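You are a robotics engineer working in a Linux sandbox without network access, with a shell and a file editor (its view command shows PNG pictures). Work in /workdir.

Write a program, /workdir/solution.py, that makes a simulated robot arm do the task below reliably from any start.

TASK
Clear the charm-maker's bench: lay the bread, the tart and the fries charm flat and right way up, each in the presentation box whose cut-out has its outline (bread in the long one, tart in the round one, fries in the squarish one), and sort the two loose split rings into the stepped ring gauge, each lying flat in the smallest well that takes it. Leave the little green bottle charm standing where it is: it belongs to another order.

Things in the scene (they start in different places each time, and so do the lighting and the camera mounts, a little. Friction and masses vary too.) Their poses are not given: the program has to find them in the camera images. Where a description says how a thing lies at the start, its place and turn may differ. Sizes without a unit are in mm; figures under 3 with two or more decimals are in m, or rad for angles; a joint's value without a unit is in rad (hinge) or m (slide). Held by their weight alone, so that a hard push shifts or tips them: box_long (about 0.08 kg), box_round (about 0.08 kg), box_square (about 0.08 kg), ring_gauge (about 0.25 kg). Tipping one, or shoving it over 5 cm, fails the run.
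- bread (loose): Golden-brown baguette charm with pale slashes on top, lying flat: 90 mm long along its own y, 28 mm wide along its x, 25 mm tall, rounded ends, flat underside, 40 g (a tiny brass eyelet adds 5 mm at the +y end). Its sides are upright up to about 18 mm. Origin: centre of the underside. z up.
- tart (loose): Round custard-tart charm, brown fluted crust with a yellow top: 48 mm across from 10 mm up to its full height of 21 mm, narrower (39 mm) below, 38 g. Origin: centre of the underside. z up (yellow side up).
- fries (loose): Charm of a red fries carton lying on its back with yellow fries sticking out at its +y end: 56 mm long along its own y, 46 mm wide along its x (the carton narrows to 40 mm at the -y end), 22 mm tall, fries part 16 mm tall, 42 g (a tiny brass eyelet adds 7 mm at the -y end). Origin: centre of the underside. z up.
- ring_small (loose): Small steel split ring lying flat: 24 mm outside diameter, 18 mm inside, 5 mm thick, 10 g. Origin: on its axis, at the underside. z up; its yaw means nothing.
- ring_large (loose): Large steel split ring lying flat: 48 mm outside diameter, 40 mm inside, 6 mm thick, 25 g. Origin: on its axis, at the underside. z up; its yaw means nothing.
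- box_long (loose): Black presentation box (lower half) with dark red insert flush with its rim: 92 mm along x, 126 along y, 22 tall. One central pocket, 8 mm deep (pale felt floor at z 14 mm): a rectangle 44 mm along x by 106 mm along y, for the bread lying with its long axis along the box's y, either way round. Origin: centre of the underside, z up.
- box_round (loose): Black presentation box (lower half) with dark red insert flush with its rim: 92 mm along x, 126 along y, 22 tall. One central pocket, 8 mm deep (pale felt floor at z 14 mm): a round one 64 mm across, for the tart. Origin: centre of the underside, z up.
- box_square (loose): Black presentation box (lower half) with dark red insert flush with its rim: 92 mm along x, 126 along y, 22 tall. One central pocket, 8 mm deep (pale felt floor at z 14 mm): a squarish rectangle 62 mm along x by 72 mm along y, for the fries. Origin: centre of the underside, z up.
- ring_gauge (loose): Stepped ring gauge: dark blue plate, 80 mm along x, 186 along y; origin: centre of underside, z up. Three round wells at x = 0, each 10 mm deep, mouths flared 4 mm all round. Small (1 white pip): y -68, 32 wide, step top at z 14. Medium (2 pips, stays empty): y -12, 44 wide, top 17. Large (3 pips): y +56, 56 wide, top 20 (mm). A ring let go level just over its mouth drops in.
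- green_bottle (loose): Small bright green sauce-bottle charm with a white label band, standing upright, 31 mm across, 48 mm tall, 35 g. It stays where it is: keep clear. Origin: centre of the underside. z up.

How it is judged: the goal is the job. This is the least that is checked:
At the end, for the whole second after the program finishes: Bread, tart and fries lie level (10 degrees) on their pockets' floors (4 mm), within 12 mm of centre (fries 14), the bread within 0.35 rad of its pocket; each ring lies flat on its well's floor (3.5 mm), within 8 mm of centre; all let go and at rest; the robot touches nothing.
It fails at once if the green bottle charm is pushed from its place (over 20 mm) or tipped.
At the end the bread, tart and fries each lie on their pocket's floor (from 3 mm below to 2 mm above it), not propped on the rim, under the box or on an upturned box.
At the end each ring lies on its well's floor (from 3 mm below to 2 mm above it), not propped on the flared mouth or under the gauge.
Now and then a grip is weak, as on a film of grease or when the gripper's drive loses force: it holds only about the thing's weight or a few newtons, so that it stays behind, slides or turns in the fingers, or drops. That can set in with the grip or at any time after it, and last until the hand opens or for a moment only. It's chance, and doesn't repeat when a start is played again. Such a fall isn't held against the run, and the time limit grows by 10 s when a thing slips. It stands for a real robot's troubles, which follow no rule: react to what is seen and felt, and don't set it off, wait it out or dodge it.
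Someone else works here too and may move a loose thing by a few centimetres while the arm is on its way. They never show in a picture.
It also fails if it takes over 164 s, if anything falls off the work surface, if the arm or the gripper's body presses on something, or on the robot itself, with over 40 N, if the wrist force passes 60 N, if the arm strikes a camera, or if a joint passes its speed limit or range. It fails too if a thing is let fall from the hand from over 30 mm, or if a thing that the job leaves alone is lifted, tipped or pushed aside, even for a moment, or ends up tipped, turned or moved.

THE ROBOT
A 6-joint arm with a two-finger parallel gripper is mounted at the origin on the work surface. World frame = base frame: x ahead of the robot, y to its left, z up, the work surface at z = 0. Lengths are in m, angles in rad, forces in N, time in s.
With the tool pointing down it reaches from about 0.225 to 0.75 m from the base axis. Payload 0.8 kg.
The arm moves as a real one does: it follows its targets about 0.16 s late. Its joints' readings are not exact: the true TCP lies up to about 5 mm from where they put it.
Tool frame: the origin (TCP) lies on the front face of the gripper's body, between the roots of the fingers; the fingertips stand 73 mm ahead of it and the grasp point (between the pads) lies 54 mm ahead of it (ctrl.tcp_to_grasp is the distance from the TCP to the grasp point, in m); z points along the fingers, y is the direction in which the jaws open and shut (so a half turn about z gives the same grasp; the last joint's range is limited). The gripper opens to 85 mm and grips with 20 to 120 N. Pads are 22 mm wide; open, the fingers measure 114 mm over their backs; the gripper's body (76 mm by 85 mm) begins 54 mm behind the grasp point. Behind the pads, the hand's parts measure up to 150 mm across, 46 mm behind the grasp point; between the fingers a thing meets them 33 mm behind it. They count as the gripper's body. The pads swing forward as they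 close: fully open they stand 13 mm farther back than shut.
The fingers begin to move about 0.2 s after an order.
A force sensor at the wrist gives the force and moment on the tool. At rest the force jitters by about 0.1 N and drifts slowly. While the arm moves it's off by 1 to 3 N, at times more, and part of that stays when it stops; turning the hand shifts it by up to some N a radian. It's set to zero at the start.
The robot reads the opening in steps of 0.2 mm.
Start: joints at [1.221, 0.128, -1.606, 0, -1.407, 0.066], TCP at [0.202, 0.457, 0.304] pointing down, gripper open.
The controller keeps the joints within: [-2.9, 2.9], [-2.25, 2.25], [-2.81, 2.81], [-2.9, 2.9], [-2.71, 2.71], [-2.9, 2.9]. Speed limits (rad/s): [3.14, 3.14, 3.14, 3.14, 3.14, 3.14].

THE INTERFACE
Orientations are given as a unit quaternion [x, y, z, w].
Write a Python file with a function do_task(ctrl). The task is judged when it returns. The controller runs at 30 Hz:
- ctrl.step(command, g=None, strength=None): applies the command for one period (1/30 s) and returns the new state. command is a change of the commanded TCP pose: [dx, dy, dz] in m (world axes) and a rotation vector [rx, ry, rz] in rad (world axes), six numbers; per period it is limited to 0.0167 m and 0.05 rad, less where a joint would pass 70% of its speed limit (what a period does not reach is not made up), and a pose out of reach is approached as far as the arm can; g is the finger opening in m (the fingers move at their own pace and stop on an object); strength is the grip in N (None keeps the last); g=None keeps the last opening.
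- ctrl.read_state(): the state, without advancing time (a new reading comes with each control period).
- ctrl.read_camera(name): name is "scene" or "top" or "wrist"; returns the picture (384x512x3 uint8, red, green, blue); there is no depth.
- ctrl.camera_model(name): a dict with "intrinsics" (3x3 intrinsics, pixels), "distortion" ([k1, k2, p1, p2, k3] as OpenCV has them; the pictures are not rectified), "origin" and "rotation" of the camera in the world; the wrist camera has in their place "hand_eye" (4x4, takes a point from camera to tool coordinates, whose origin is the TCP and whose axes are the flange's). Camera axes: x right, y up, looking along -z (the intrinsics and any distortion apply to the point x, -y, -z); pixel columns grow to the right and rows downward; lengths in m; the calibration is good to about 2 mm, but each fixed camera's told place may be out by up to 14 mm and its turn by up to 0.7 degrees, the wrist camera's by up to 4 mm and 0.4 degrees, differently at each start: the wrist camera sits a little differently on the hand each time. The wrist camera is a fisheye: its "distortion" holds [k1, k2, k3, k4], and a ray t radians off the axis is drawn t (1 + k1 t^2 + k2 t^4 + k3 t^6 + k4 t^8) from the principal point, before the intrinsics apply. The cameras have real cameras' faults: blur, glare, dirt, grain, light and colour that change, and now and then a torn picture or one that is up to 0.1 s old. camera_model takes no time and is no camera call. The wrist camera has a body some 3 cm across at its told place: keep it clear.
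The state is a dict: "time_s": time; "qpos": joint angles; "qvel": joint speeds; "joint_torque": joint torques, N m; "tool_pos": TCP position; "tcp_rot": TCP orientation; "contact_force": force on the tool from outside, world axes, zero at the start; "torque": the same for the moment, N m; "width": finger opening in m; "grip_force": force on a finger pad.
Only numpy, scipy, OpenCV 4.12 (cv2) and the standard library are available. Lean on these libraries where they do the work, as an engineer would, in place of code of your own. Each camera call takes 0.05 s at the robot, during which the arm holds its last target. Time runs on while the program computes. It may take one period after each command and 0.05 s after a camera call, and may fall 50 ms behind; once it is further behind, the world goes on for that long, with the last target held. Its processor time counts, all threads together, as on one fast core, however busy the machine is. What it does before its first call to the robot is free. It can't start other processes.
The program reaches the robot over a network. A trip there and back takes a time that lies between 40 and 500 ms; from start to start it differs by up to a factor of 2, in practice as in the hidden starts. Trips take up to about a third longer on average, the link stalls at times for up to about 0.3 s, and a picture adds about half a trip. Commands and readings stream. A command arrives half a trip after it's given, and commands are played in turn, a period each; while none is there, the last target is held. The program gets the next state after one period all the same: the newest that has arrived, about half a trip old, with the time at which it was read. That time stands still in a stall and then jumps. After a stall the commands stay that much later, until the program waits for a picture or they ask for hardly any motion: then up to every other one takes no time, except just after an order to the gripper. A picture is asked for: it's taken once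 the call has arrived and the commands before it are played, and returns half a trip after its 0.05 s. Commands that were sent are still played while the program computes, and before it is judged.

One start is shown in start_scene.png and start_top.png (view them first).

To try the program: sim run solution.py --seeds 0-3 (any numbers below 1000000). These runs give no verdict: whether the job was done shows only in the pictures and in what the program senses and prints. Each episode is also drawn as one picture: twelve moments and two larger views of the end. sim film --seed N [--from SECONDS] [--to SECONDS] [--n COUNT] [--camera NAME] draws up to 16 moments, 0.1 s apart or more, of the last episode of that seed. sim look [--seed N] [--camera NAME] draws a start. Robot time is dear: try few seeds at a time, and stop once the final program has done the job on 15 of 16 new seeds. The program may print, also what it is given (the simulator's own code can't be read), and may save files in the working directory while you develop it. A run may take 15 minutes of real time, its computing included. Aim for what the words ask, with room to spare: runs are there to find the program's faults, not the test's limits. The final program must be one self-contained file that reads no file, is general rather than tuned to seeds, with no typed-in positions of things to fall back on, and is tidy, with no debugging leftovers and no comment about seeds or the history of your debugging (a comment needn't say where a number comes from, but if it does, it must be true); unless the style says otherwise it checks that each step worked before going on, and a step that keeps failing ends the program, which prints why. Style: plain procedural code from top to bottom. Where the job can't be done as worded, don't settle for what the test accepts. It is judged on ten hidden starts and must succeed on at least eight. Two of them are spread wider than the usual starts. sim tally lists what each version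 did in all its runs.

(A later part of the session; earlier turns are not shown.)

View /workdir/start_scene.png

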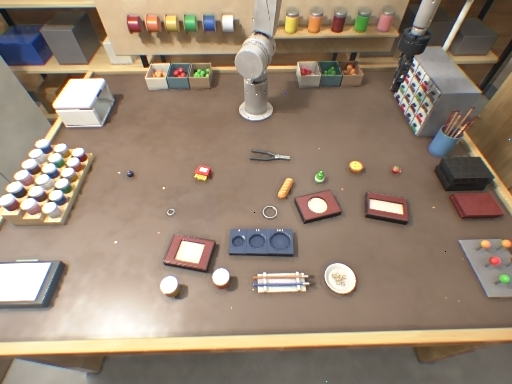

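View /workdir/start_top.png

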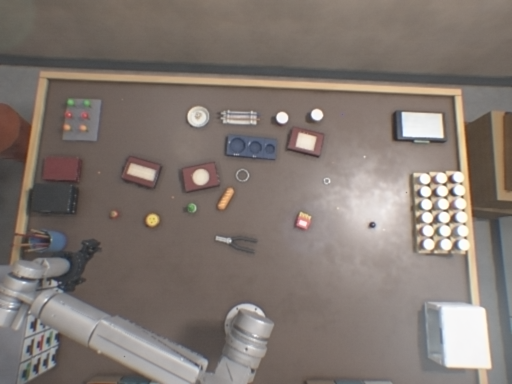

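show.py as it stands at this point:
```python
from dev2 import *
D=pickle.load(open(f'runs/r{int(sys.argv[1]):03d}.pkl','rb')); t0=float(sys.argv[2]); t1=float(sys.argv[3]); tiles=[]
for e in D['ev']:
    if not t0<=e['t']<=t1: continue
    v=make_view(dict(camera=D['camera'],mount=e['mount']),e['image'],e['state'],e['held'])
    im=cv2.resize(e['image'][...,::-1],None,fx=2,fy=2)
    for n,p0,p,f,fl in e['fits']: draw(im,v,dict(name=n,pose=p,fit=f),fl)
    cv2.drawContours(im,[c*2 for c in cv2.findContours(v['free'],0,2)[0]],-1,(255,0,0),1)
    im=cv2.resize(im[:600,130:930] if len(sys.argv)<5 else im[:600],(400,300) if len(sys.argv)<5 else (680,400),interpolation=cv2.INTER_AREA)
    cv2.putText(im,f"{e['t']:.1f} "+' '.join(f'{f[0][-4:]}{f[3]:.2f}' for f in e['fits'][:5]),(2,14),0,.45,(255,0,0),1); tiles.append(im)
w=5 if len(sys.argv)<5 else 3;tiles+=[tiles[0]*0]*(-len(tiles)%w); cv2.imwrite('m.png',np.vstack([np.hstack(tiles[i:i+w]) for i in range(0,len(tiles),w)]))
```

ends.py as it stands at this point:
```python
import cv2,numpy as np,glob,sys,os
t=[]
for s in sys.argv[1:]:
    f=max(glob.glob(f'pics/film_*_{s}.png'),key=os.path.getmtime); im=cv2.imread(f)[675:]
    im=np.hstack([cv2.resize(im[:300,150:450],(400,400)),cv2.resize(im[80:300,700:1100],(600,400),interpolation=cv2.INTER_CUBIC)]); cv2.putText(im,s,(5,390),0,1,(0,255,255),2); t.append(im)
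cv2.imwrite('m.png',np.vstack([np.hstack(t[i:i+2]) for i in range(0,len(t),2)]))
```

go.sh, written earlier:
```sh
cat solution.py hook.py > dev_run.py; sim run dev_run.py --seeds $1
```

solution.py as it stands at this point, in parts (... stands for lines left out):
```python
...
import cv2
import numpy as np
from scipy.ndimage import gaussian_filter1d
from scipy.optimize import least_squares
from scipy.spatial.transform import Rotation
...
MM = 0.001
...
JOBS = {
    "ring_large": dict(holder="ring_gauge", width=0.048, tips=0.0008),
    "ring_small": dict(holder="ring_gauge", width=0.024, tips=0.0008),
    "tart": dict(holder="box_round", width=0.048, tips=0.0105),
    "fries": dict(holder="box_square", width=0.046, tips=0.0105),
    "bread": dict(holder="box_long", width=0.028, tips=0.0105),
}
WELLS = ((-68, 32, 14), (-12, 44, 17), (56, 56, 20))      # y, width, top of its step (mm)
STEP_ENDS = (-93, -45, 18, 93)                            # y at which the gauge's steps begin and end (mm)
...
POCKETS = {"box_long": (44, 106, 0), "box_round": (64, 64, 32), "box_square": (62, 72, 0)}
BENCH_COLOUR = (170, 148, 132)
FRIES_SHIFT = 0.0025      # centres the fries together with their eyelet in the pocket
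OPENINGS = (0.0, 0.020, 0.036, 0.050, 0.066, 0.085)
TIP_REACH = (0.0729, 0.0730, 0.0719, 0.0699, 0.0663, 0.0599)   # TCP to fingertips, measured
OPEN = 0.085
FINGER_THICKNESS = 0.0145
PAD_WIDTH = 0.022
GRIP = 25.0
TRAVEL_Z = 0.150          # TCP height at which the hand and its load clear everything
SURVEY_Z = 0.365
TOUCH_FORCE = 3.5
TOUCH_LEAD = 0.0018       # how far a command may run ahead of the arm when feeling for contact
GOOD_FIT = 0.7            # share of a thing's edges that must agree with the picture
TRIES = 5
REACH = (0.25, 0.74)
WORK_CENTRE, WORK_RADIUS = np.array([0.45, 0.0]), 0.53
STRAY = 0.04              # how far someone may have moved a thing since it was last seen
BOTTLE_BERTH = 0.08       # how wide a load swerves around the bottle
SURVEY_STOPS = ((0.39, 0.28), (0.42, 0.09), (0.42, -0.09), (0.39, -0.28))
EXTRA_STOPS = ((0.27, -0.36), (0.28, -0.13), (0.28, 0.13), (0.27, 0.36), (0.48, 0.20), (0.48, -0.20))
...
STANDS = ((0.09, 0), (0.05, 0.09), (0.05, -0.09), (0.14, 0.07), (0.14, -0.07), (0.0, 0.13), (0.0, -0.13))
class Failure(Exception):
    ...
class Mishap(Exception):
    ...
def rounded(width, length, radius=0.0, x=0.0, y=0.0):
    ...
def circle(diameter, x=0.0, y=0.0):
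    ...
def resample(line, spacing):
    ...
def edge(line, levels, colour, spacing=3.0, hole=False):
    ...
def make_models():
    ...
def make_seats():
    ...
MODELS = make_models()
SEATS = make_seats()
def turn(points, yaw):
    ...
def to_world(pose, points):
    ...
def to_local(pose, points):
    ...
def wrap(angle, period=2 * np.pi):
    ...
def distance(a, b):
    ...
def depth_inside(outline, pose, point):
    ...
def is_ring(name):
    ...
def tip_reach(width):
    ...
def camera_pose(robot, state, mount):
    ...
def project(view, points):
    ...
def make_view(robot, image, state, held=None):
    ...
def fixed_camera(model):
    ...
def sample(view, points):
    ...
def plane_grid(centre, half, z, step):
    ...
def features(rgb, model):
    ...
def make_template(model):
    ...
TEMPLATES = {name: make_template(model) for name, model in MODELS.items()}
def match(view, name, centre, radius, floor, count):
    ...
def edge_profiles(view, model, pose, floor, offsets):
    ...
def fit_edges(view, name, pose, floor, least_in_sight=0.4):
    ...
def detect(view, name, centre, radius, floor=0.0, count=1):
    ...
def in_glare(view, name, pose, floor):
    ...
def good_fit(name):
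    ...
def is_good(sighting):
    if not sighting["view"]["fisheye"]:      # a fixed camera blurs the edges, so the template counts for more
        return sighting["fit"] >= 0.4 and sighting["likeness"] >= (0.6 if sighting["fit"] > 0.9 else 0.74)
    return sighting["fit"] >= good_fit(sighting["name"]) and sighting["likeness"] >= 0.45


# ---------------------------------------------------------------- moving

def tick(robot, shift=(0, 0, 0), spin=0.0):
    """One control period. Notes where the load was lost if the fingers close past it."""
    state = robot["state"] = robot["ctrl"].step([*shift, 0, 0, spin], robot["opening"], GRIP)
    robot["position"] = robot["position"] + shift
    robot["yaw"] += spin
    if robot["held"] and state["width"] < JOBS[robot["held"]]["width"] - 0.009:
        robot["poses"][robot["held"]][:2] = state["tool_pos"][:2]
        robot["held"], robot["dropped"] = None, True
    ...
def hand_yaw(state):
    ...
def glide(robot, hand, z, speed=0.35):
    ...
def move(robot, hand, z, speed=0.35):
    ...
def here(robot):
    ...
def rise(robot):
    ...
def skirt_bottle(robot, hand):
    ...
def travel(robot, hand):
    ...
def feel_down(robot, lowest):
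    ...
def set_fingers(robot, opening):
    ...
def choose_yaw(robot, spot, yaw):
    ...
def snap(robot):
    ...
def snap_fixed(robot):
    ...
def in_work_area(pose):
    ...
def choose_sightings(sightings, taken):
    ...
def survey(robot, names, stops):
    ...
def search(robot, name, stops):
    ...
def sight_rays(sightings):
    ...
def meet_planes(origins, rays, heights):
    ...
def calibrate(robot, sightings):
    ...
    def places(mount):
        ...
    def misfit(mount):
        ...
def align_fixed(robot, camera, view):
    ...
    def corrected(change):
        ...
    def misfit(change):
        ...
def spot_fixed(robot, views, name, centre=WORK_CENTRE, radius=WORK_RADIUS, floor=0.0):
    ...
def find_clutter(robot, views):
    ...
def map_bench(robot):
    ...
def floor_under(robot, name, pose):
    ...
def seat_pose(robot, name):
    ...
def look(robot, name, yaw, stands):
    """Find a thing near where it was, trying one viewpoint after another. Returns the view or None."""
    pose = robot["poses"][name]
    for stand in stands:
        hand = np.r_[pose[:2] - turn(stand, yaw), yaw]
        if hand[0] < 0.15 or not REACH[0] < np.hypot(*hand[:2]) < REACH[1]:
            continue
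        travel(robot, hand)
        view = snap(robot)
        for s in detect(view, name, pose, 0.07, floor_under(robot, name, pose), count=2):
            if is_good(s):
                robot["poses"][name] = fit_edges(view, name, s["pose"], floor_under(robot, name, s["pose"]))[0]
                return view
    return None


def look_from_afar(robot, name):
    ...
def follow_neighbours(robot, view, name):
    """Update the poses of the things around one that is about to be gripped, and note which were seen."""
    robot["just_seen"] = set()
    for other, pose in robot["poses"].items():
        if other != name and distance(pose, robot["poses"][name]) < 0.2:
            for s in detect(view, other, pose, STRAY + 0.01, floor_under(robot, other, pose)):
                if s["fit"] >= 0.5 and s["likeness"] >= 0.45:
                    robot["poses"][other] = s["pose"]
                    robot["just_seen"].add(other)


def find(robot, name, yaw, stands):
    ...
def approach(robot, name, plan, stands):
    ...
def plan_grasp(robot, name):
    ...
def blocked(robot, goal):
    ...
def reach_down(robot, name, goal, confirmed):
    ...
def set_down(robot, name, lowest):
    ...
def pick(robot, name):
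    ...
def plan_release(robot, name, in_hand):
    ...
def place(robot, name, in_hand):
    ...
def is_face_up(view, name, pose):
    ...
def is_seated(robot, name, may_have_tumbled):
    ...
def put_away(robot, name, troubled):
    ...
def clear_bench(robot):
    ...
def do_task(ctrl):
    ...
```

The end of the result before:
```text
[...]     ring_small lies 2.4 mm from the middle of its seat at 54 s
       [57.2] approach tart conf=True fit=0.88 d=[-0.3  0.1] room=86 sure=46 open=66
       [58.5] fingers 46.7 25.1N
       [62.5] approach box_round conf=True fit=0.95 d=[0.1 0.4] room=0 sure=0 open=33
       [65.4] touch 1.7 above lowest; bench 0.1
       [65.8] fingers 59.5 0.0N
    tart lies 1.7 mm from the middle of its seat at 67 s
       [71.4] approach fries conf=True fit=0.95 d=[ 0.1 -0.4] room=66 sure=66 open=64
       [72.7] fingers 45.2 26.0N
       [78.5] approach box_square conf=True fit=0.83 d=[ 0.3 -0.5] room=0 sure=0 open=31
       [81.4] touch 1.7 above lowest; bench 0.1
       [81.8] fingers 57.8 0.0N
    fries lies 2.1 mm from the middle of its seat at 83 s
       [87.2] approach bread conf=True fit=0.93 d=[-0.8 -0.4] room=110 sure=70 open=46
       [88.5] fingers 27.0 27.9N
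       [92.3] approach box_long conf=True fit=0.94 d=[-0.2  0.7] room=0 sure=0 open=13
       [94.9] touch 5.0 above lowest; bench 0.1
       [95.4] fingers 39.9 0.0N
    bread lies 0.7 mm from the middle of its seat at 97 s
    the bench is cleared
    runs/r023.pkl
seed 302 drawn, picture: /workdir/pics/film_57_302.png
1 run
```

```bash
cd /workdir && python3 - <<'E'
import pickle,numpy as np,os
np.set_printoptions(suppress=True,linewidth=200,precision=4)
D=pickle.load(open('runs/r023.pkl','rb')); L=np.array(D['log'])
print(L[(L[:,0]>93.8)&(L[:,0]<95.5)][:,[0,3,6,7,8,9]])
E
python3 show.py 23 86 98
```

View /workdir/m.png

```text
[[93.8083  0.105   0.1066 -0.3232  0.0267 29.0459]
 [93.8417  0.1048  0.1064 -0.3303  0.0267 29.0458]
 [93.875   0.1046  0.1062 -0.3763  0.0267 29.0461]
 [93.9083  0.1044  0.106  -0.2775  0.0267 29.0459]
 [93.9417  0.1042  0.1058 -0.1527  0.0267 29.0461]
 [93.9667  0.104   0.1056 -0.2124  0.0267 29.0461]
 [94.      0.1038  0.1054  0.0381  0.0267 29.0462]
 [94.0417  0.1036  0.1051  0.0383  0.0267 29.0461]
 [94.075   0.1033  0.1048 -0.1757  0.0267 29.0461]
 [94.1083  0.103   0.1046 -0.3229  0.0267 29.0458]
 [94.1417  0.1028  0.1044 -0.2035  0.0267 29.0461]
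 [94.175   0.1026  0.1042 -0.1666  0.0267 29.0459]
 [94.2083  0.1024  0.104  -0.3916  0.0267 29.0464]
 [94.2417  0.1022  0.1038 -0.3747  0.0267 29.0464]
 [94.275   0.102   0.1035 -0.3468  0.0267 29.046 ]
 [94.3083  0.1017  0.1033 -0.1927  0.0267 29.0461]
 [94.3417  0.1015  0.1031 -0.3362  0.0267 29.0463]
 [94.375   0.1013  0.1028 -0.2233  0.0267 29.0458]
 [94.4083  0.101   0.1026 -0.2185  0.0267 29.0456]
 [94.4417  0.1008  0.1024 -0.2941  0.0267 29.0464]
 [94.475   0.1006  0.1022 -0.3298  0.0267 29.0457]
 [94.5083  0.1004  0.102  -0.1723  0.0267 29.0461]
 [94.5417  0.1002  0.1017 -0.3093  0.0267 29.0459]
 [94.5667  0.0999  0.1016 -0.3198  0.0267 29.0463]
 [94.5833  0.0998  0.1015 -0.1181  0.0267 29.0461]
 [94.5833  0.0997  0.1015 -0.1181  0.0267 29.0461]
 [94.5833  0.0997  0.1015 -0.1181  0.0267 29.0461]
 [94.5833  0.0997  0.1015 -0.1181  0.0267 29.0461]
 [94.5833  0.0997  0.1015 -0.1181  0.0267 29.0461]
 [94.5833  0.0997  0.1015 -0.1181  0.0267 29.0461]
 [94.5833  0.0997  0.1015 -0.1181  0.0267 29.0461]
 [94.8417  0.0997  0.1008  4.3261  0.0267 29.5206]
 [94.875   0.1014  0.1008  4.5037  0.0267 29.549 ]
 [94.9083  0.1014  0.1008  4.9257  0.0267 29.577 ]
 [94.9417  0.1014  0.1008  5.3021  0.0267 29.6252]
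 [94.975   0.1014  0.1008  5.9183  0.0267 29.6945]
 [95.      0.1014  0.1008  6.3019  0.0267 29.7353]
 [95.0333  0.1014  0.1008  6.4265  0.0267 29.7468]
 [95.0667  0.1014  0.1008  6.4714  0.0267 29.7421]
 [95.1083  0.1014  0.1008  6.2367  0.0267 29.7425]
 [95.1417  0.1014  0.1008  6.5415  0.0267 29.7425]
 [95.175   0.1014  0.1008  6.2724  0.0267 29.7257]
 [95.2083  0.1014  0.1008  6.0747  0.0267 29.7029]
 [95.2417  0.1014  0.1008  5.8817  0.0267 29.6908]
 [95.275   0.1014  0.1006 -0.6736  0.0301  0.    ]
 [95.3083  0.1014  0.1006  0.1084  0.035   0.    ]
 [95.3417  0.1014  0.1006  0.1782  0.0391  0.    ]
 [95.375   0.1014  0.1006 -0.2228  0.0399  0.    ]
 [95.4083  0.1023  0.1006 -0.0813  0.0401  0.    ]
 [95.4417  0.1045  0.1006 -0.3907  0.0401  0.    ]
 [95.4667  0.108   0.1006 -0.0619  0.0401  0.    ]]
```

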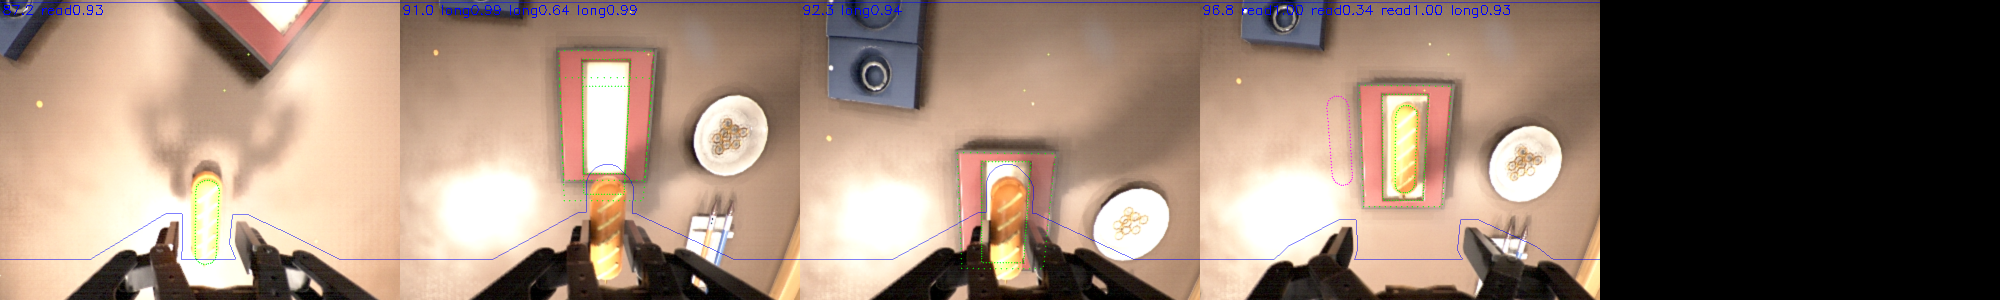

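```bash
cd /workdir && cp solution.py sol_v4.py; sim run solution.py --seeds 304-307 | grep -v "drawn"; python3 ends.py 304 305 306 307
```

View /workdir/m.png

```text
seed 304: ran (140.71 s, 6.63 s of it while the program computed)
  peaks (forces smoothed over 0.04 s; joint_speed as a share of its limit): {'wrist_N': 12.15, 'joint_speed': 0.58}
  printed:
    wrist camera calibrated on 24 sightings: shift [ 0.1  1.5 -1. ] mm
    ring_large lies 0.7 mm from the middle of its seat at 39 s
    ring_small lies 2.7 mm from the middle of its seat at 63 s
    no clear view of tart from the wrist: using the fixed cameras
    no clear view of tart from the wrist: using the fixed cameras
    tart lies 3.2 mm from the middle of its seat at 91 s
    no clear view of fries from the wrist: using the fixed cameras
    fries lies 2.5 mm from the middle of its seat at 114 s
    no clear view of bread from the wrist: using the fixed cameras
    bread lies 0.5 mm from the middle of its seat at 139 s
    the bench is cleared
seed 305: ran (124.12 s, 6.02 s of it while the program computed)
  peaks (forces smoothed over 0.04 s; joint_speed as a share of its limit): {'wrist_N': 14.18, 'joint_speed': 0.51}; upsets: ['bread was moved 32 mm at 12.2 s']
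  printed:
    wrist camera calibrated on 21 sightings: shift [ 2.  -1.  -1.4] mm
    no clear view of ring_gauge from the wrist: using the fixed cameras
    ring_large lies 0.8 mm from the middle of its seat at 43 s
    ring_small lies 0.4 mm from the middle of its seat at 70 s
    tart lies 0.7 mm from the middle of its seat at 91 s
    fries lies 2.5 mm from the middle of its seat at 107 s
    bread lies 1.5 mm from the middle of its seat at 123 s
    the bench is cleared
seed 306: ran (121.77 s, 5.48 s of it while the program computed)
  peaks (forces smoothed over 0.04 s; joint_speed as a share of its limit): {'wrist_N': 13.94, 'joint_speed': 0.56}; upsets: ['bread was moved 31 mm at 1.0 s']
  printed:
    wrist camera calibrated on 33 sightings: shift [ 3.7 -1.8  0.1] mm
    ring_large lies 0.9 mm from the middle of its seat at 35 s
    ring_small lies 1.0 mm from the middle of its seat at 52 s
    tart lies 0.9 mm from the middle of its seat at 72 s
    fries lies 3.2 mm from the middle of its seat at 91 s
    no clear view of box_long from the wrist: using the fixed cameras
    no clear view of bread from the wrist: using the fixed cameras
    bread lies 2.9 mm from the middle of its seat at 120 s
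    the bench is cleared
seed 307: ran (133.03 s, 5.94 s of it while the program computed)
  peaks (forces smoothed over 0.04 s; joint_speed as a share of its limit): {'wrist_N': 14.67, 'joint_speed': 0.51}
  printed:
    wrist camera calibrated on 21 sightings: shift [ 0.2 -3.8 -0.4] mm
    ring_large lies 0.7 mm from the middle of its seat at 38 s
    no clear view of ring_gauge from the wrist: using the fixed cameras
    ring_small lies 1.2 mm from the middle of its seat at 68 s
    no clear view of tart from the wrist: using the fixed cameras
    tart lies 3.2 mm from the middle of its seat at 94 s
    fries lies 3.1 mm from the middle of its seat at 114 s
    bread lies 0.5 mm from the middle of its seat at 132 s
    the bench is cleared
4 run
```

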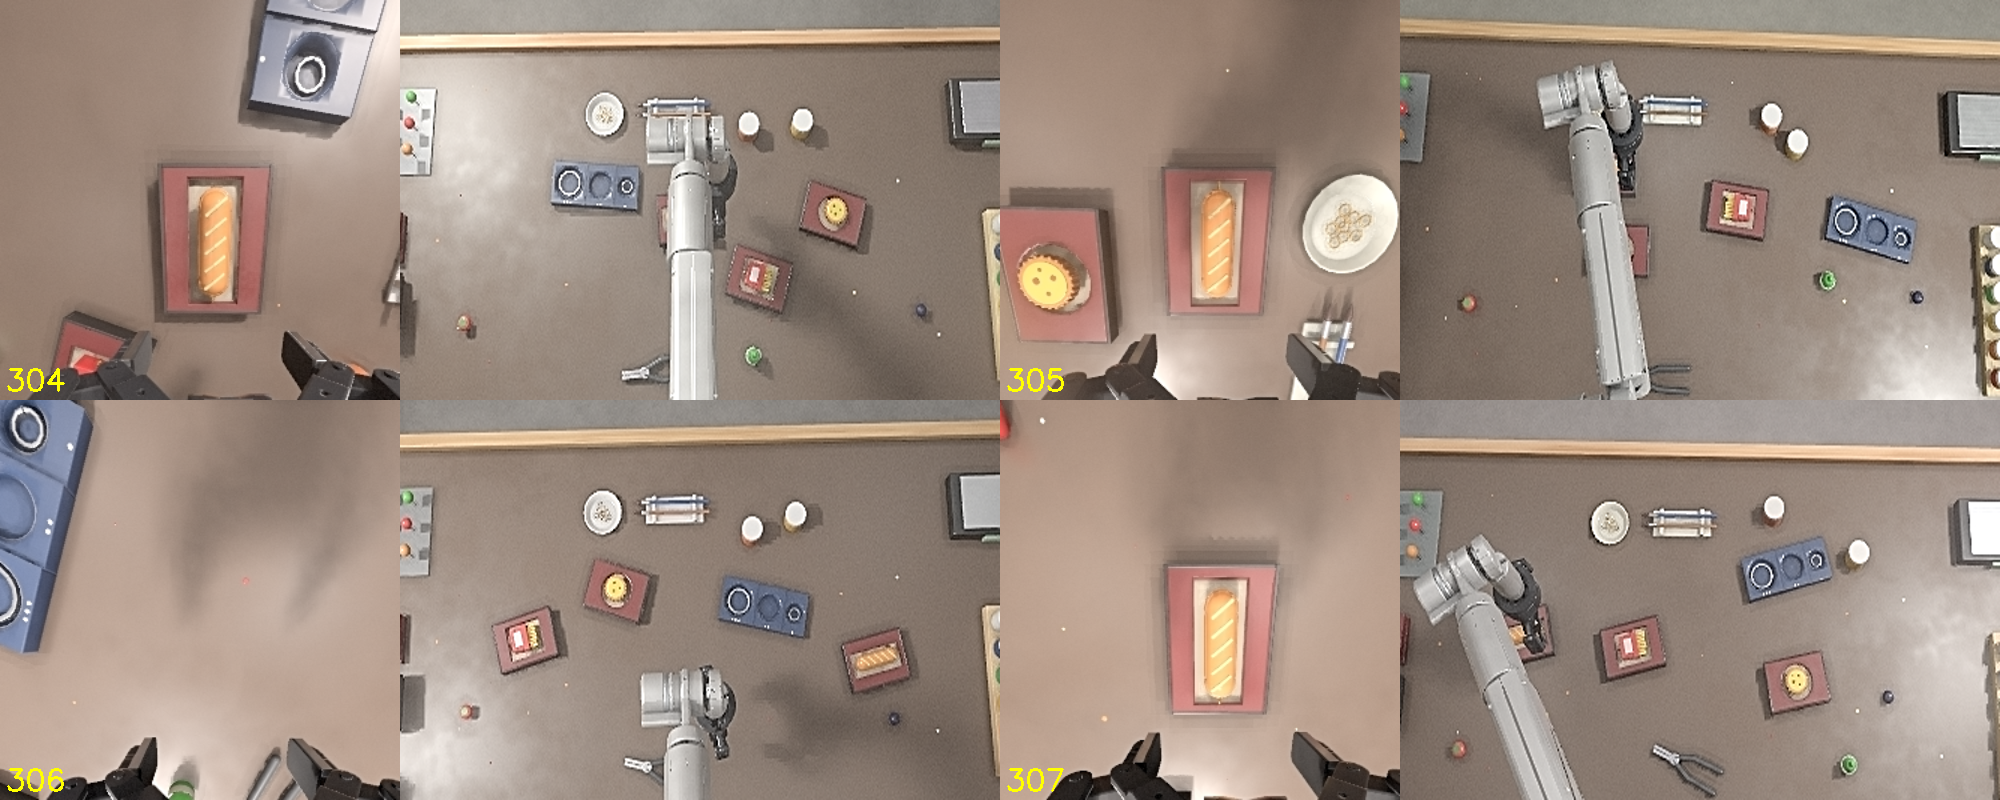

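```bash
cd /workdir && sh go.sh 304 | cut -c1-170; python3 show.py 24 36 145
```

View /workdir/m.png

```text
seed 304: ran (158.04 s, 6.53 s of it while the program computed)
  peaks (forces smoothed over 0.04 s; joint_speed as a share of its limit): {'wrist_N': 11.75, 'joint_speed': 0.59}
  printed:
    wrist camera calibrated on 21 sightings: shift [-0.3  1.2 -1.3] mm
       [18.3] [-0.3  1.2 -1.3 -1.  -1.5 -6.3 -4.3  2. ] {'box_square': [0.454, -0.121, 2.85], 'box_long': [0.565, 0.032, 0.075], 'box_round': [0.572, -0.285, 2.846], 'rin
       [18.3] fixed ring_gauge True [ 0.62727674  0.23332984 -0.05191412]
       [18.3] fixed bread True [0.43126499 0.24710251 1.96729583]
       [18.3] fixed tart True [0.44364945 0.43577177 0.        ]
       [22.9] approach ring_large conf=True fit=0.98 d=[-0.1  0.2] room=40 sure=40 open=66
       [25.6] touch 12.1 above lowest; bench 0.0
       [27.0] fingers 45.9 25.6N
       [32.8] approach ring_gauge conf=True fit=1.00 d=[-1.  -0.1] room=0 sure=0 open=33
       [35.4] touch 7.7 above lowest; bench 0.1
       [36.7] fingers 59.8 0.0N
    ring_large lies 0.5 mm from the middle of its seat at 38 s
       [45.5] approach ring_small conf=True fit=1.00 d=[-0.1 -0.4] room=47 sure=47 open=42
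       [47.5] touch 12.1 above lowest; bench 0.1
       [48.9] fingers 21.4 24.8N
       [53.6] touch None above lowest; bench 0.2
       [54.0] fingers 35.7 0.0N
    ring_small: the grip was weak, so it was put back
       [66.5] approach ring_small conf=True fit=1.00 d=[-0.3 -0.2] room=47 sure=47 open=42
       [68.6] touch 12.0 above lowest; bench 0.2
       [70.0] fingers 21.4 24.8N
       [75.2] approach ring_gauge conf=True fit=0.91 d=[0.1 0.1] room=0 sure=0 open=9
       [77.7] touch 8.2 above lowest; bench 0.2
       [79.0] fingers 35.7 0.0N
    ring_small lies 2.2 mm from the middle of its seat at 81 s
    no clear view of tart from the wrist: using the fixed cameras
       [87.4] fixed tart True [0.44475389 0.43813    0.        ]
       [90.7] approach tart conf=True fit=0.84 d=[-5.1  2.2] room=24 sure=24 open=66
       [92.0] fingers 46.7 25.7N
       [99.0] approach box_round conf=True fit=0.98 d=[-0.8  0.3] room=0 sure=0 open=33
       [102.7] touch 1.7 above lowest; bench 0.2
       [103.2] fingers 60.0 0.0N
    no clear view of tart from the wrist: using the fixed cameras
       [108.4] fixed tart True [ 0.57186308 -0.28799549  0.        ]
    tart lies 3.2 mm from the middle of its seat at 108 s
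       [111.9] approach fries conf=True fit=0.80 d=[ 0.4 -0.3] room=27 sure=-13 open=64
       [115.9] touch None above lowest; bench 0.2
       [116.5] fingers 45.2 26.2N
       [121.5] approach box_square conf=True fit=0.81 d=[-1.   0.7] room=0 sure=0 open=31
       [124.3] touch 5.4 above lowest; bench 0.2
       [124.8] fingers 57.8 0.0N
    no clear view of fries from the wrist: using the fixed cameras
       [131.4] fixed fries True [ 0.45391585 -0.12359245  2.90329811]
    fries lies 2.5 mm from the middle of its seat at 131 s
    no clear view of bread from the wrist: using the fixed cameras
       [138.0] fixed bread True [0.43120379 0.24719709 1.97015182]
       [141.0] approach bread conf=False fit=0.55 d=[-1.9 -1.9] room=117 sure=98 open=46
       [145.3] touch None above lowest; bench 0.2
       [145.9] fingers 27.0 27.9N
       [151.1] approach box_long conf=True fit=0.89 d=[-0.3 -0.1] room=0 sure=0 open=13
       [154.6] touch 1.5 above lowest; bench 0.2
       [155.1] fingers 39.9 0.0N
    bread lies 1.4 mm from the middle of its seat at 157 s
    the bench is cleared
    runs/r024.pkl
seed 304 drawn, picture: /workdir/pics/film_62_304.png
1 run
```

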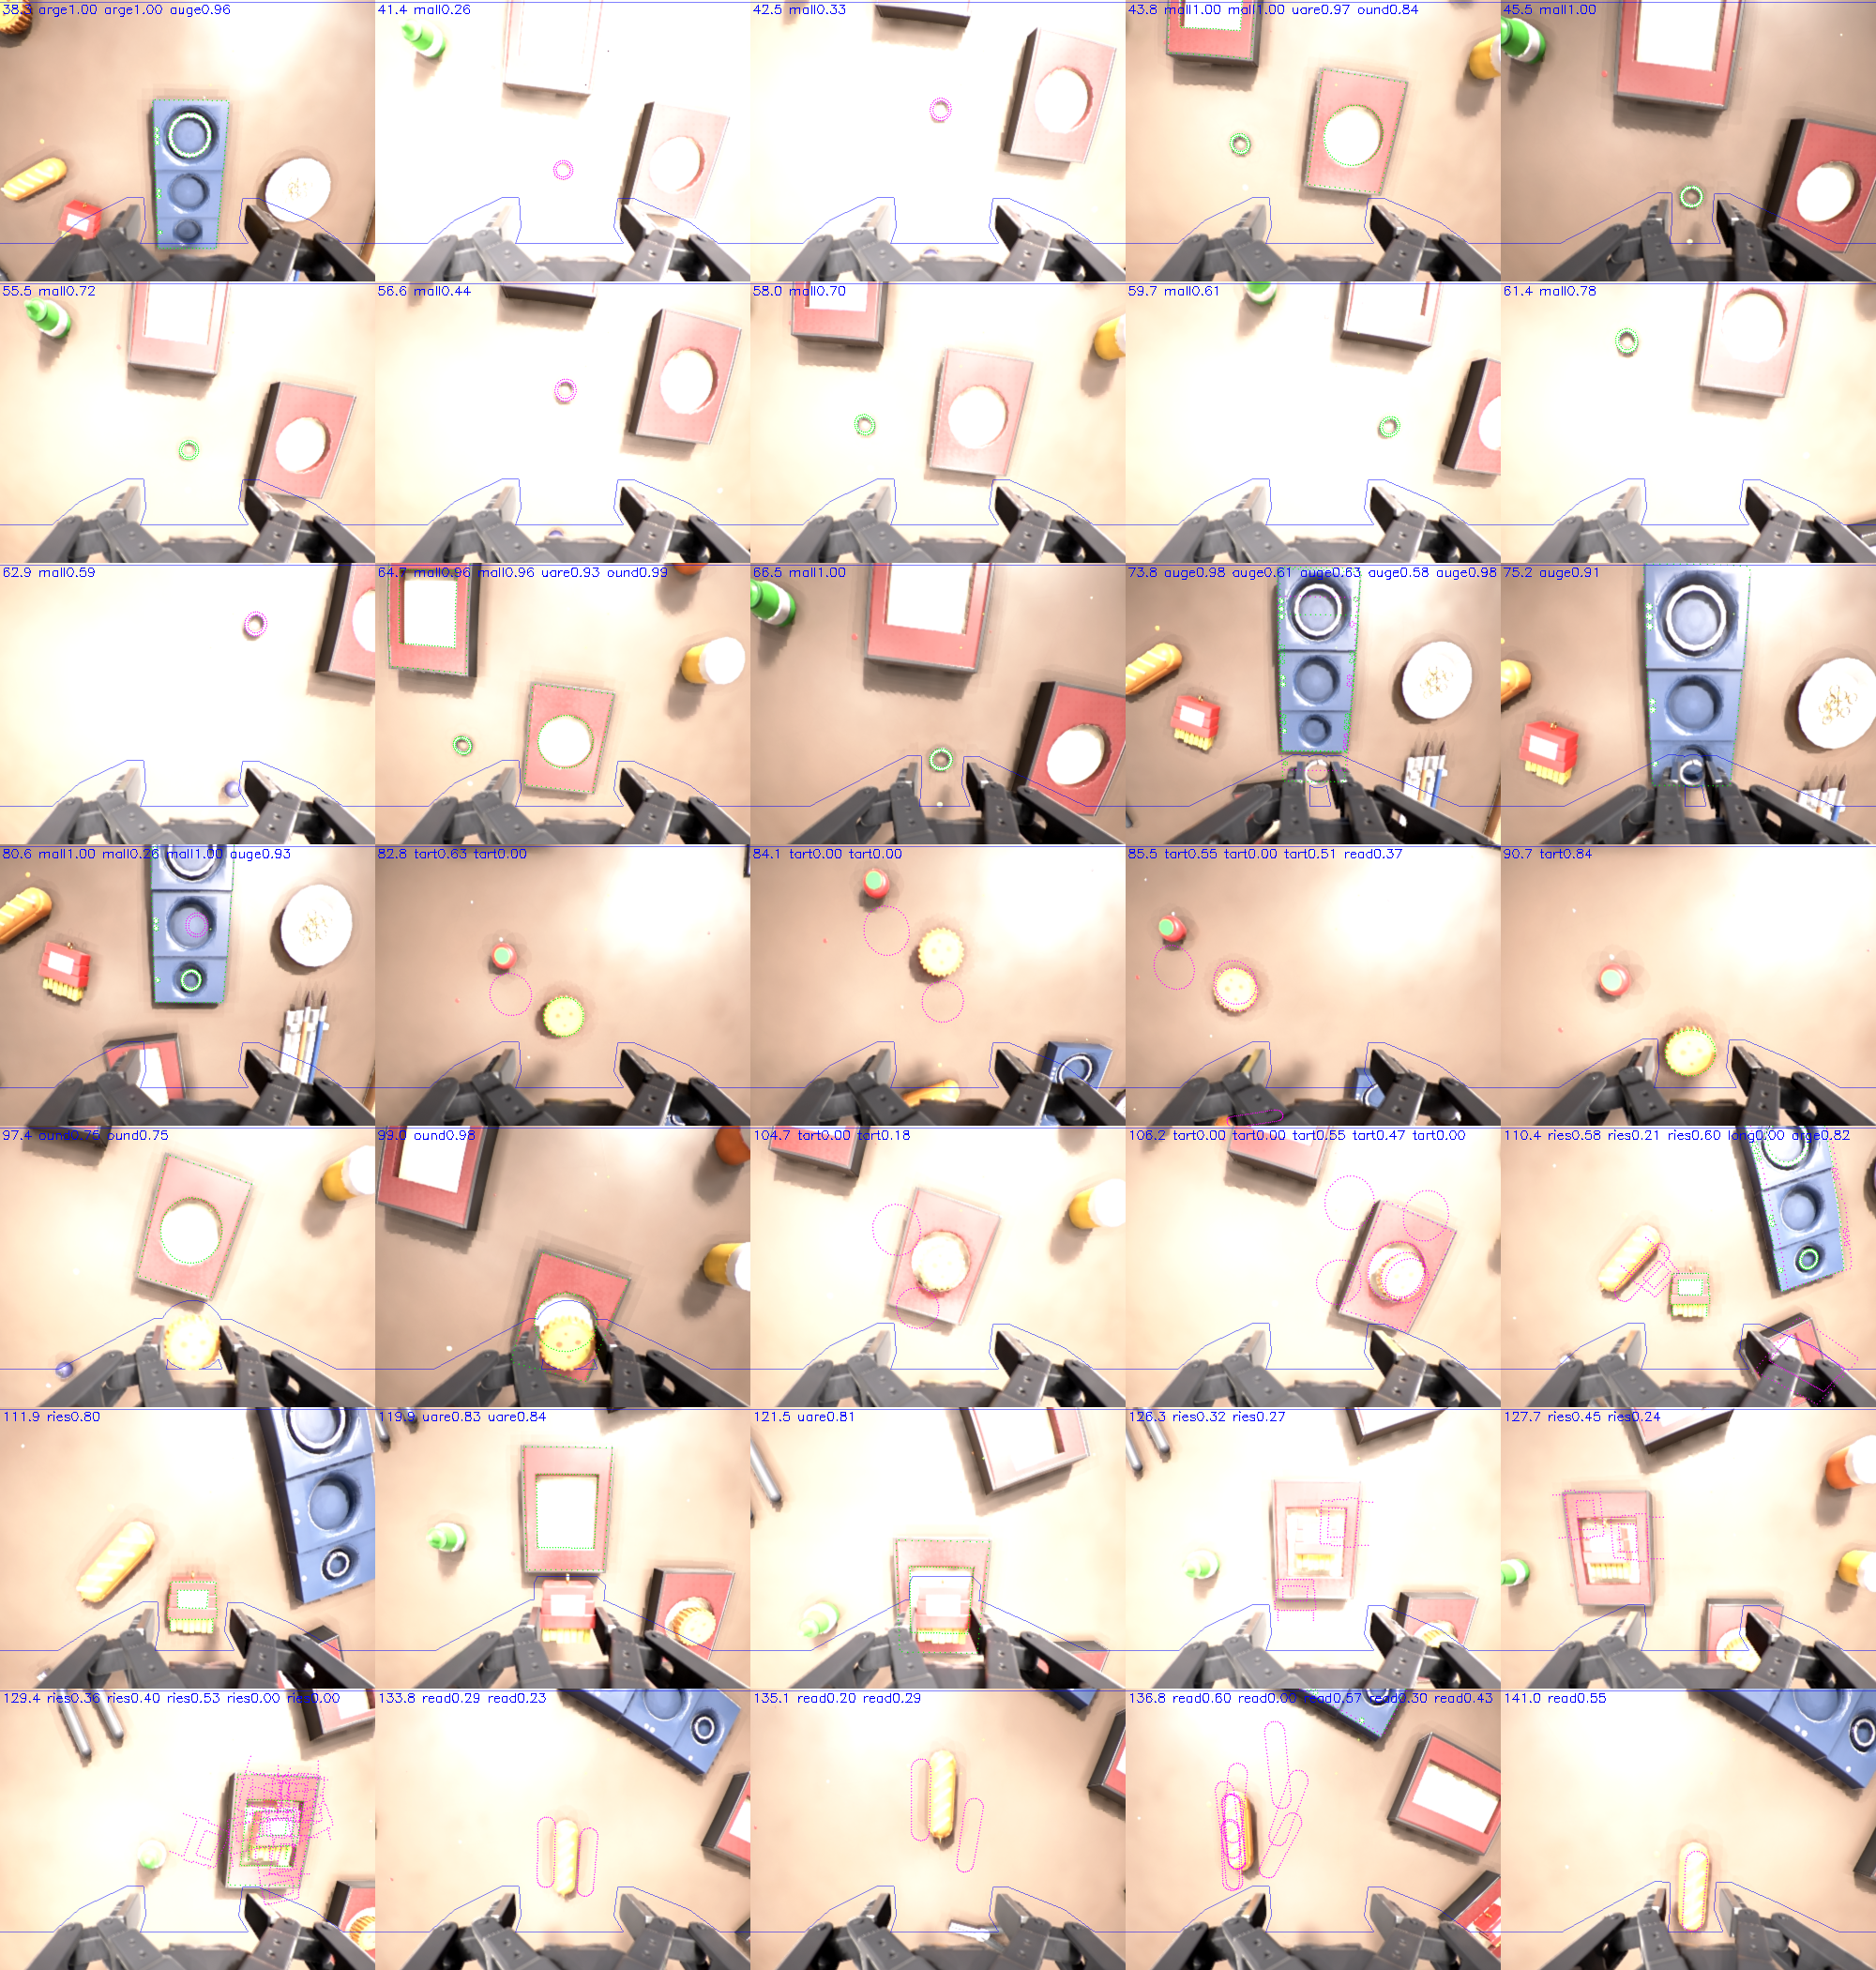

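```bash
cd /workdir && cat > d17.py <<'E'
import pickle,glob,numpy as np
from solution import *
for f in sorted(glob.glob('runs/r0*.pkl'))[6:]:
    D=pickle.load(open(f,'rb'))
    if 'ev' not in D: continue
    ev=D['ev']
    for i,e in enumerate(ev):
        if e['t']<18 or not e['fits'] or len(e['poses'])<10 or abs(e['state']['tool_pos'][2]-.15)>.002: continue
        n=e['fits'][0][0]; robot=dict(camera=D['camera'],mount=e['mount'],poses=e['poses'])
        v=make_view(robot,e['image'],e['state'],e['held']); q=e['poses'][n]
        S=detect(v,n,q,.07,floor_under(robot,n,q),2)
        if not S or any(is_good(s) for s in S): continue
        s=S[0]
        later=[g for x in ev[i+1:i+9] for g in x['fits'][:1] if g[0]==n and g[3]>=good_fit(n) and distance(g[2],q)<.05]
        ref=later[0][2] if later else None
        if s['fit']>=.4: print(f[5:9],round(e['t']),n,f"lik {s['likeness']:.2f} fit {s['fit']:.2f} dprior {distance(s['pose'],q)*1e3:.1f}", '' if ref is None else f"err {distance(s['pose'],ref)*1e3:.1f} yaw {wrap(s['pose'][2]-ref[2],np.pi)*57:.0f}")
E
python3 d17.py
```

```text
r009 106 bread lik 0.60 fit 0.41 dprior 75.4 
r013 84 bread lik 0.44 fit 0.63 dprior 1.0 err 1.0 yaw 1
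r017 37 ring_small lik 0.56 fit 0.78 dprior 0.2 err 0.4 yaw 0
r017 40 ring_small lik 0.47 fit 0.56 dprior 0.0 err 0.2 yaw 0
r017 53 ring_gauge lik 0.64 fit 0.78 dprior 0.4 err 1.3 yaw 0
r017 84 tart lik 0.46 fit 0.45 dprior 14.9 err 14.0 yaw 0
r017 93 tart lik 0.43 fit 0.51 dprior 19.6 err 19.6 yaw 0
r017 108 tart lik 0.40 fit 0.45 dprior 19.7 
r017 113 tart lik 0.44 fit 0.43 dprior 20.6 
r017 114 tart lik 0.42 fit 0.47 dprior 24.3 
r018 33 ring_gauge lik 0.77 fit 0.79 dprior 0.1 err 5.6 yaw -1
r018 62 tart lik 0.45 fit 0.78 dprior 10.3 err 10.4 yaw 0
r018 67 tart lik 0.40 fit 0.73 dprior 8.4 err 8.5 yaw 0
r018 69 tart lik 0.48 fit 0.43 dprior 6.9 err 6.6 yaw 0
r019 28 ring_gauge lik 0.66 fit 0.57 dprior 7.7 err 7.3 yaw 0
r019 31 ring_gauge lik 0.51 fit 0.61 dprior 7.6 err 7.2 yaw -0
r019 39 ring_gauge lik 0.64 fit 0.70 dprior 8.2 err 7.0 yaw 0
r019 47 ring_small lik 0.49 fit 0.72 dprior 0.5 err 0.7 yaw 0
r019 48 ring_small lik 0.45 fit 0.48 dprior 0.4 err 0.5 yaw 0
r019 49 ring_small lik 0.41 fit 0.57 dprior 0.5 err 1.2 yaw 0
r019 82 box_round lik 0.63 fit 0.42 dprior 1.8 err 3.0 yaw -54
r019 92 tart lik 0.45 fit 0.43 dprior 76.0 
r019 146 bread lik 0.48 fit 0.49 dprior 3.0 
r020 56 tart lik 0.37 fit 0.84 dprior 3.7 err 1.2 yaw 0
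r020 57 tart lik 0.35 fit 0.71 dprior 2.6 err 0.6 yaw 0
r020 124 bread lik 0.73 fit 0.64 dprior 1.1 
r021 36 ring_small lik 0.46 fit 0.57 dprior 0.4 err 0.5 yaw 0
r021 37 ring_small lik 0.47 fit 0.69 dprior 0.3 err 0.8 yaw 0
r021 49 ring_gauge lik 0.65 fit 0.78 dprior 0.2 err 1.6 yaw 0
r021 66 tart lik 0.54 fit 0.67 dprior 1.6 
r021 90 tart lik 0.38 fit 0.50 dprior 75.8 
r021 114 bread lik 0.44 fit 0.53 dprior 20.1 err 2.3 yaw 0
r021 116 bread lik 0.43 fit 0.43 dprior 35.7 err 21.6 yaw -0
r021 128 bread lik 0.45 fit 0.50 dprior 1.7 err 1.0 yaw 0
r024 56 ring_small lik 0.52 fit 0.72 dprior 0.6 err 0.7 yaw 0
r024 57 ring_small lik 0.44 fit 0.44 dprior 0.7 err 0.9 yaw 0
r024 58 ring_small lik 0.47 fit 0.70 dprior 0.8 err 0.3 yaw 0
r024 60 ring_small lik 0.52 fit 0.61 dprior 0.8 err 1.2 yaw 0
r024 61 ring_small lik 0.55 fit 0.78 dprior 0.7 err 0.2 yaw 0
r024 63 ring_small lik 0.54 fit 0.59 dprior 0.5 err 0.9 yaw 0
r024 83 tart lik 0.62 fit 0.63 dprior 3.0 err 0.1 yaw 0
r024 128 fries lik 0.50 fit 0.45 dprior 39.9 
r024 137 bread lik 0.51 fit 0.60 dprior 0.8
```

```bash
cd /workdir && python3 - <<'E'
s=open('solution.py').read()
def rep(a,b):
    global s
    assert s.count(a)==1,a
    s=s.replace(a,b)
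rep('''and sighting["likeness"] >= 0.45

''','''and sighting["likeness"] >= 0.45


def is_plausible(sighting):
    return sighting["fit"] >= 0.5 and sighting["likeness"] >= 0.45


def confirms(sighting, pose):
    """Whether a sighting, if too faint to stand alone, shows its thing just where it is expected."""
    turned = MODELS[sighting["name"]]["period"] and abs(wrap(sighting["pose"][2] - pose[2])) > 0.1
    return is_plausible(sighting) and distance(sighting["pose"], pose) < 0.003 and not turned

''')
rep('''            if is_good(s):
                robot["poses"][name] = fit_edges''','''            if is_good(s) or confirms(s, pose):
                robot["poses"][name] = fit_edges''')
rep('''                if s["fit"] >= 0.5 and s["likeness"] >= 0.45:
                    robot["poses"][other] = s["pose"]
                    robot["just_seen"].add(other)
''','''                if is_plausible(s):
                    robot["just_seen"].add(other)
                    if s["score"] > 0.65 or distance(s["pose"], pose) > 0.012:      # a sharp view, or it was moved
                        robot["poses"][other] = s["pose"]
''')
open('solution.py','w').write(s)
E
awk 'length>120' solution.py; cp solution.py sol_v5.py; sim run solution.py --seeds 400-403 | grep -v "drawn"; python3 ends.py 400 401 402 403
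```

View /workdir/m.png

```text
seed 400: ran (159.57 s, 6.83 s of it while the program computed)
  peaks (forces smoothed over 0.04 s; joint_speed as a share of its limit): {'wrist_N': 12.37, 'joint_speed': 0.59}
  printed:
    wrist camera calibrated on 15 sightings: shift [ 3.3 -2.3  0.8] mm
    searching the bench for ring_small
    ring_large lies 2.2 mm from the middle of its seat at 41 s
    ring_small lies 0.2 mm from the middle of its seat at 59 s
    no clear view of tart from the wrist: using the fixed cameras
    no clear view of box_round from the wrist: using the fixed cameras
    tart lies 2.1 mm from the middle of its seat at 87 s
    fries: the grip was weak, so it was put back
    fries: the grip was weak, so it was put back
    fries lies 3.0 mm from the middle of its seat at 123 s
    no clear view of bread from the wrist: using the fixed cameras
    no clear view of box_long from the wrist: using the fixed cameras
    no clear view of bread from the wrist: using the fixed cameras
    bread lies 0.9 mm from the middle of its seat at 158 s
    the bench is cleared
seed 401: ran (101.64 s, 5.67 s of it while the program computed)
  peaks (forces smoothed over 0.04 s; joint_speed as a share of its limit): {'wrist_N': 15.24, 'joint_speed': 0.44}; upsets: ['bread was moved 19 mm at 36.7 s']
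  printed:
    wrist camera calibrated on 26 sightings: shift [-0.6 -0.2  2.1] mm
    ring_large lies 0.7 mm from the middle of its seat at 35 s
    ring_small lies 1.2 mm from the middle of its seat at 54 s
    tart lies 0.5 mm from the middle of its seat at 71 s
    fries lies 2.9 mm from the middle of its seat at 87 s
    bread lies 1.1 mm from the middle of its seat at 100 s
    the bench is cleared
seed 402: ran (118.17 s, 5.5 s of it while the program computed)
  peaks (forces smoothed over 0.04 s; joint_speed as a share of its limit): {'wrist_N': 14.49, 'joint_speed': 0.48}; upsets: ['bread was moved 20 mm at 29.3 s']
  printed:
    wrist camera calibrated on 37 sightings: shift [ 3.2 -0.7 -1.1] mm
    ring_large lies 0.8 mm from the middle of its seat at 38 s
    ring_small: it slipped out of the fingers
    ring_small lies 2.4 mm from the middle of its seat at 61 s
    tart lies 0.8 mm from the middle of its seat at 76 s
    fries: the grip was weak, so it was put back
    fries lies 2.3 mm from the middle of its seat at 100 s
    bread lies 0.1 mm from the middle of its seat at 117 s
    the bench is cleared
seed 403: ran (128.41 s, 4.9 s of it while the program computed)
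  peaks (forces smoothed over 0.04 s; joint_speed as a share of its limit): {'wrist_N': 11.82, 'joint_speed': 0.54}; upsets: ['bread was moved 28 mm at 12.0 s']
  printed:
    wrist camera calibrated on 32 sightings: shift [ 1.1 -2.5  1.5] mm
    ring_large lies 2.0 mm from the middle of its seat at 40 s
    ring_small: the grip was weak, so it was put back
    ring_small lies 2.5 mm from the middle of its seat at 79 s
    no clear view of tart from the wrist: using the fixed cameras
    tart lies 1.0 mm from the middle of its seat at 98 s
    fries lies 2.6 mm from the middle of its seat at 113 s
    bread lies 0.9 mm from the middle of its seat at 127 s
    the bench is cleared
4 run
```

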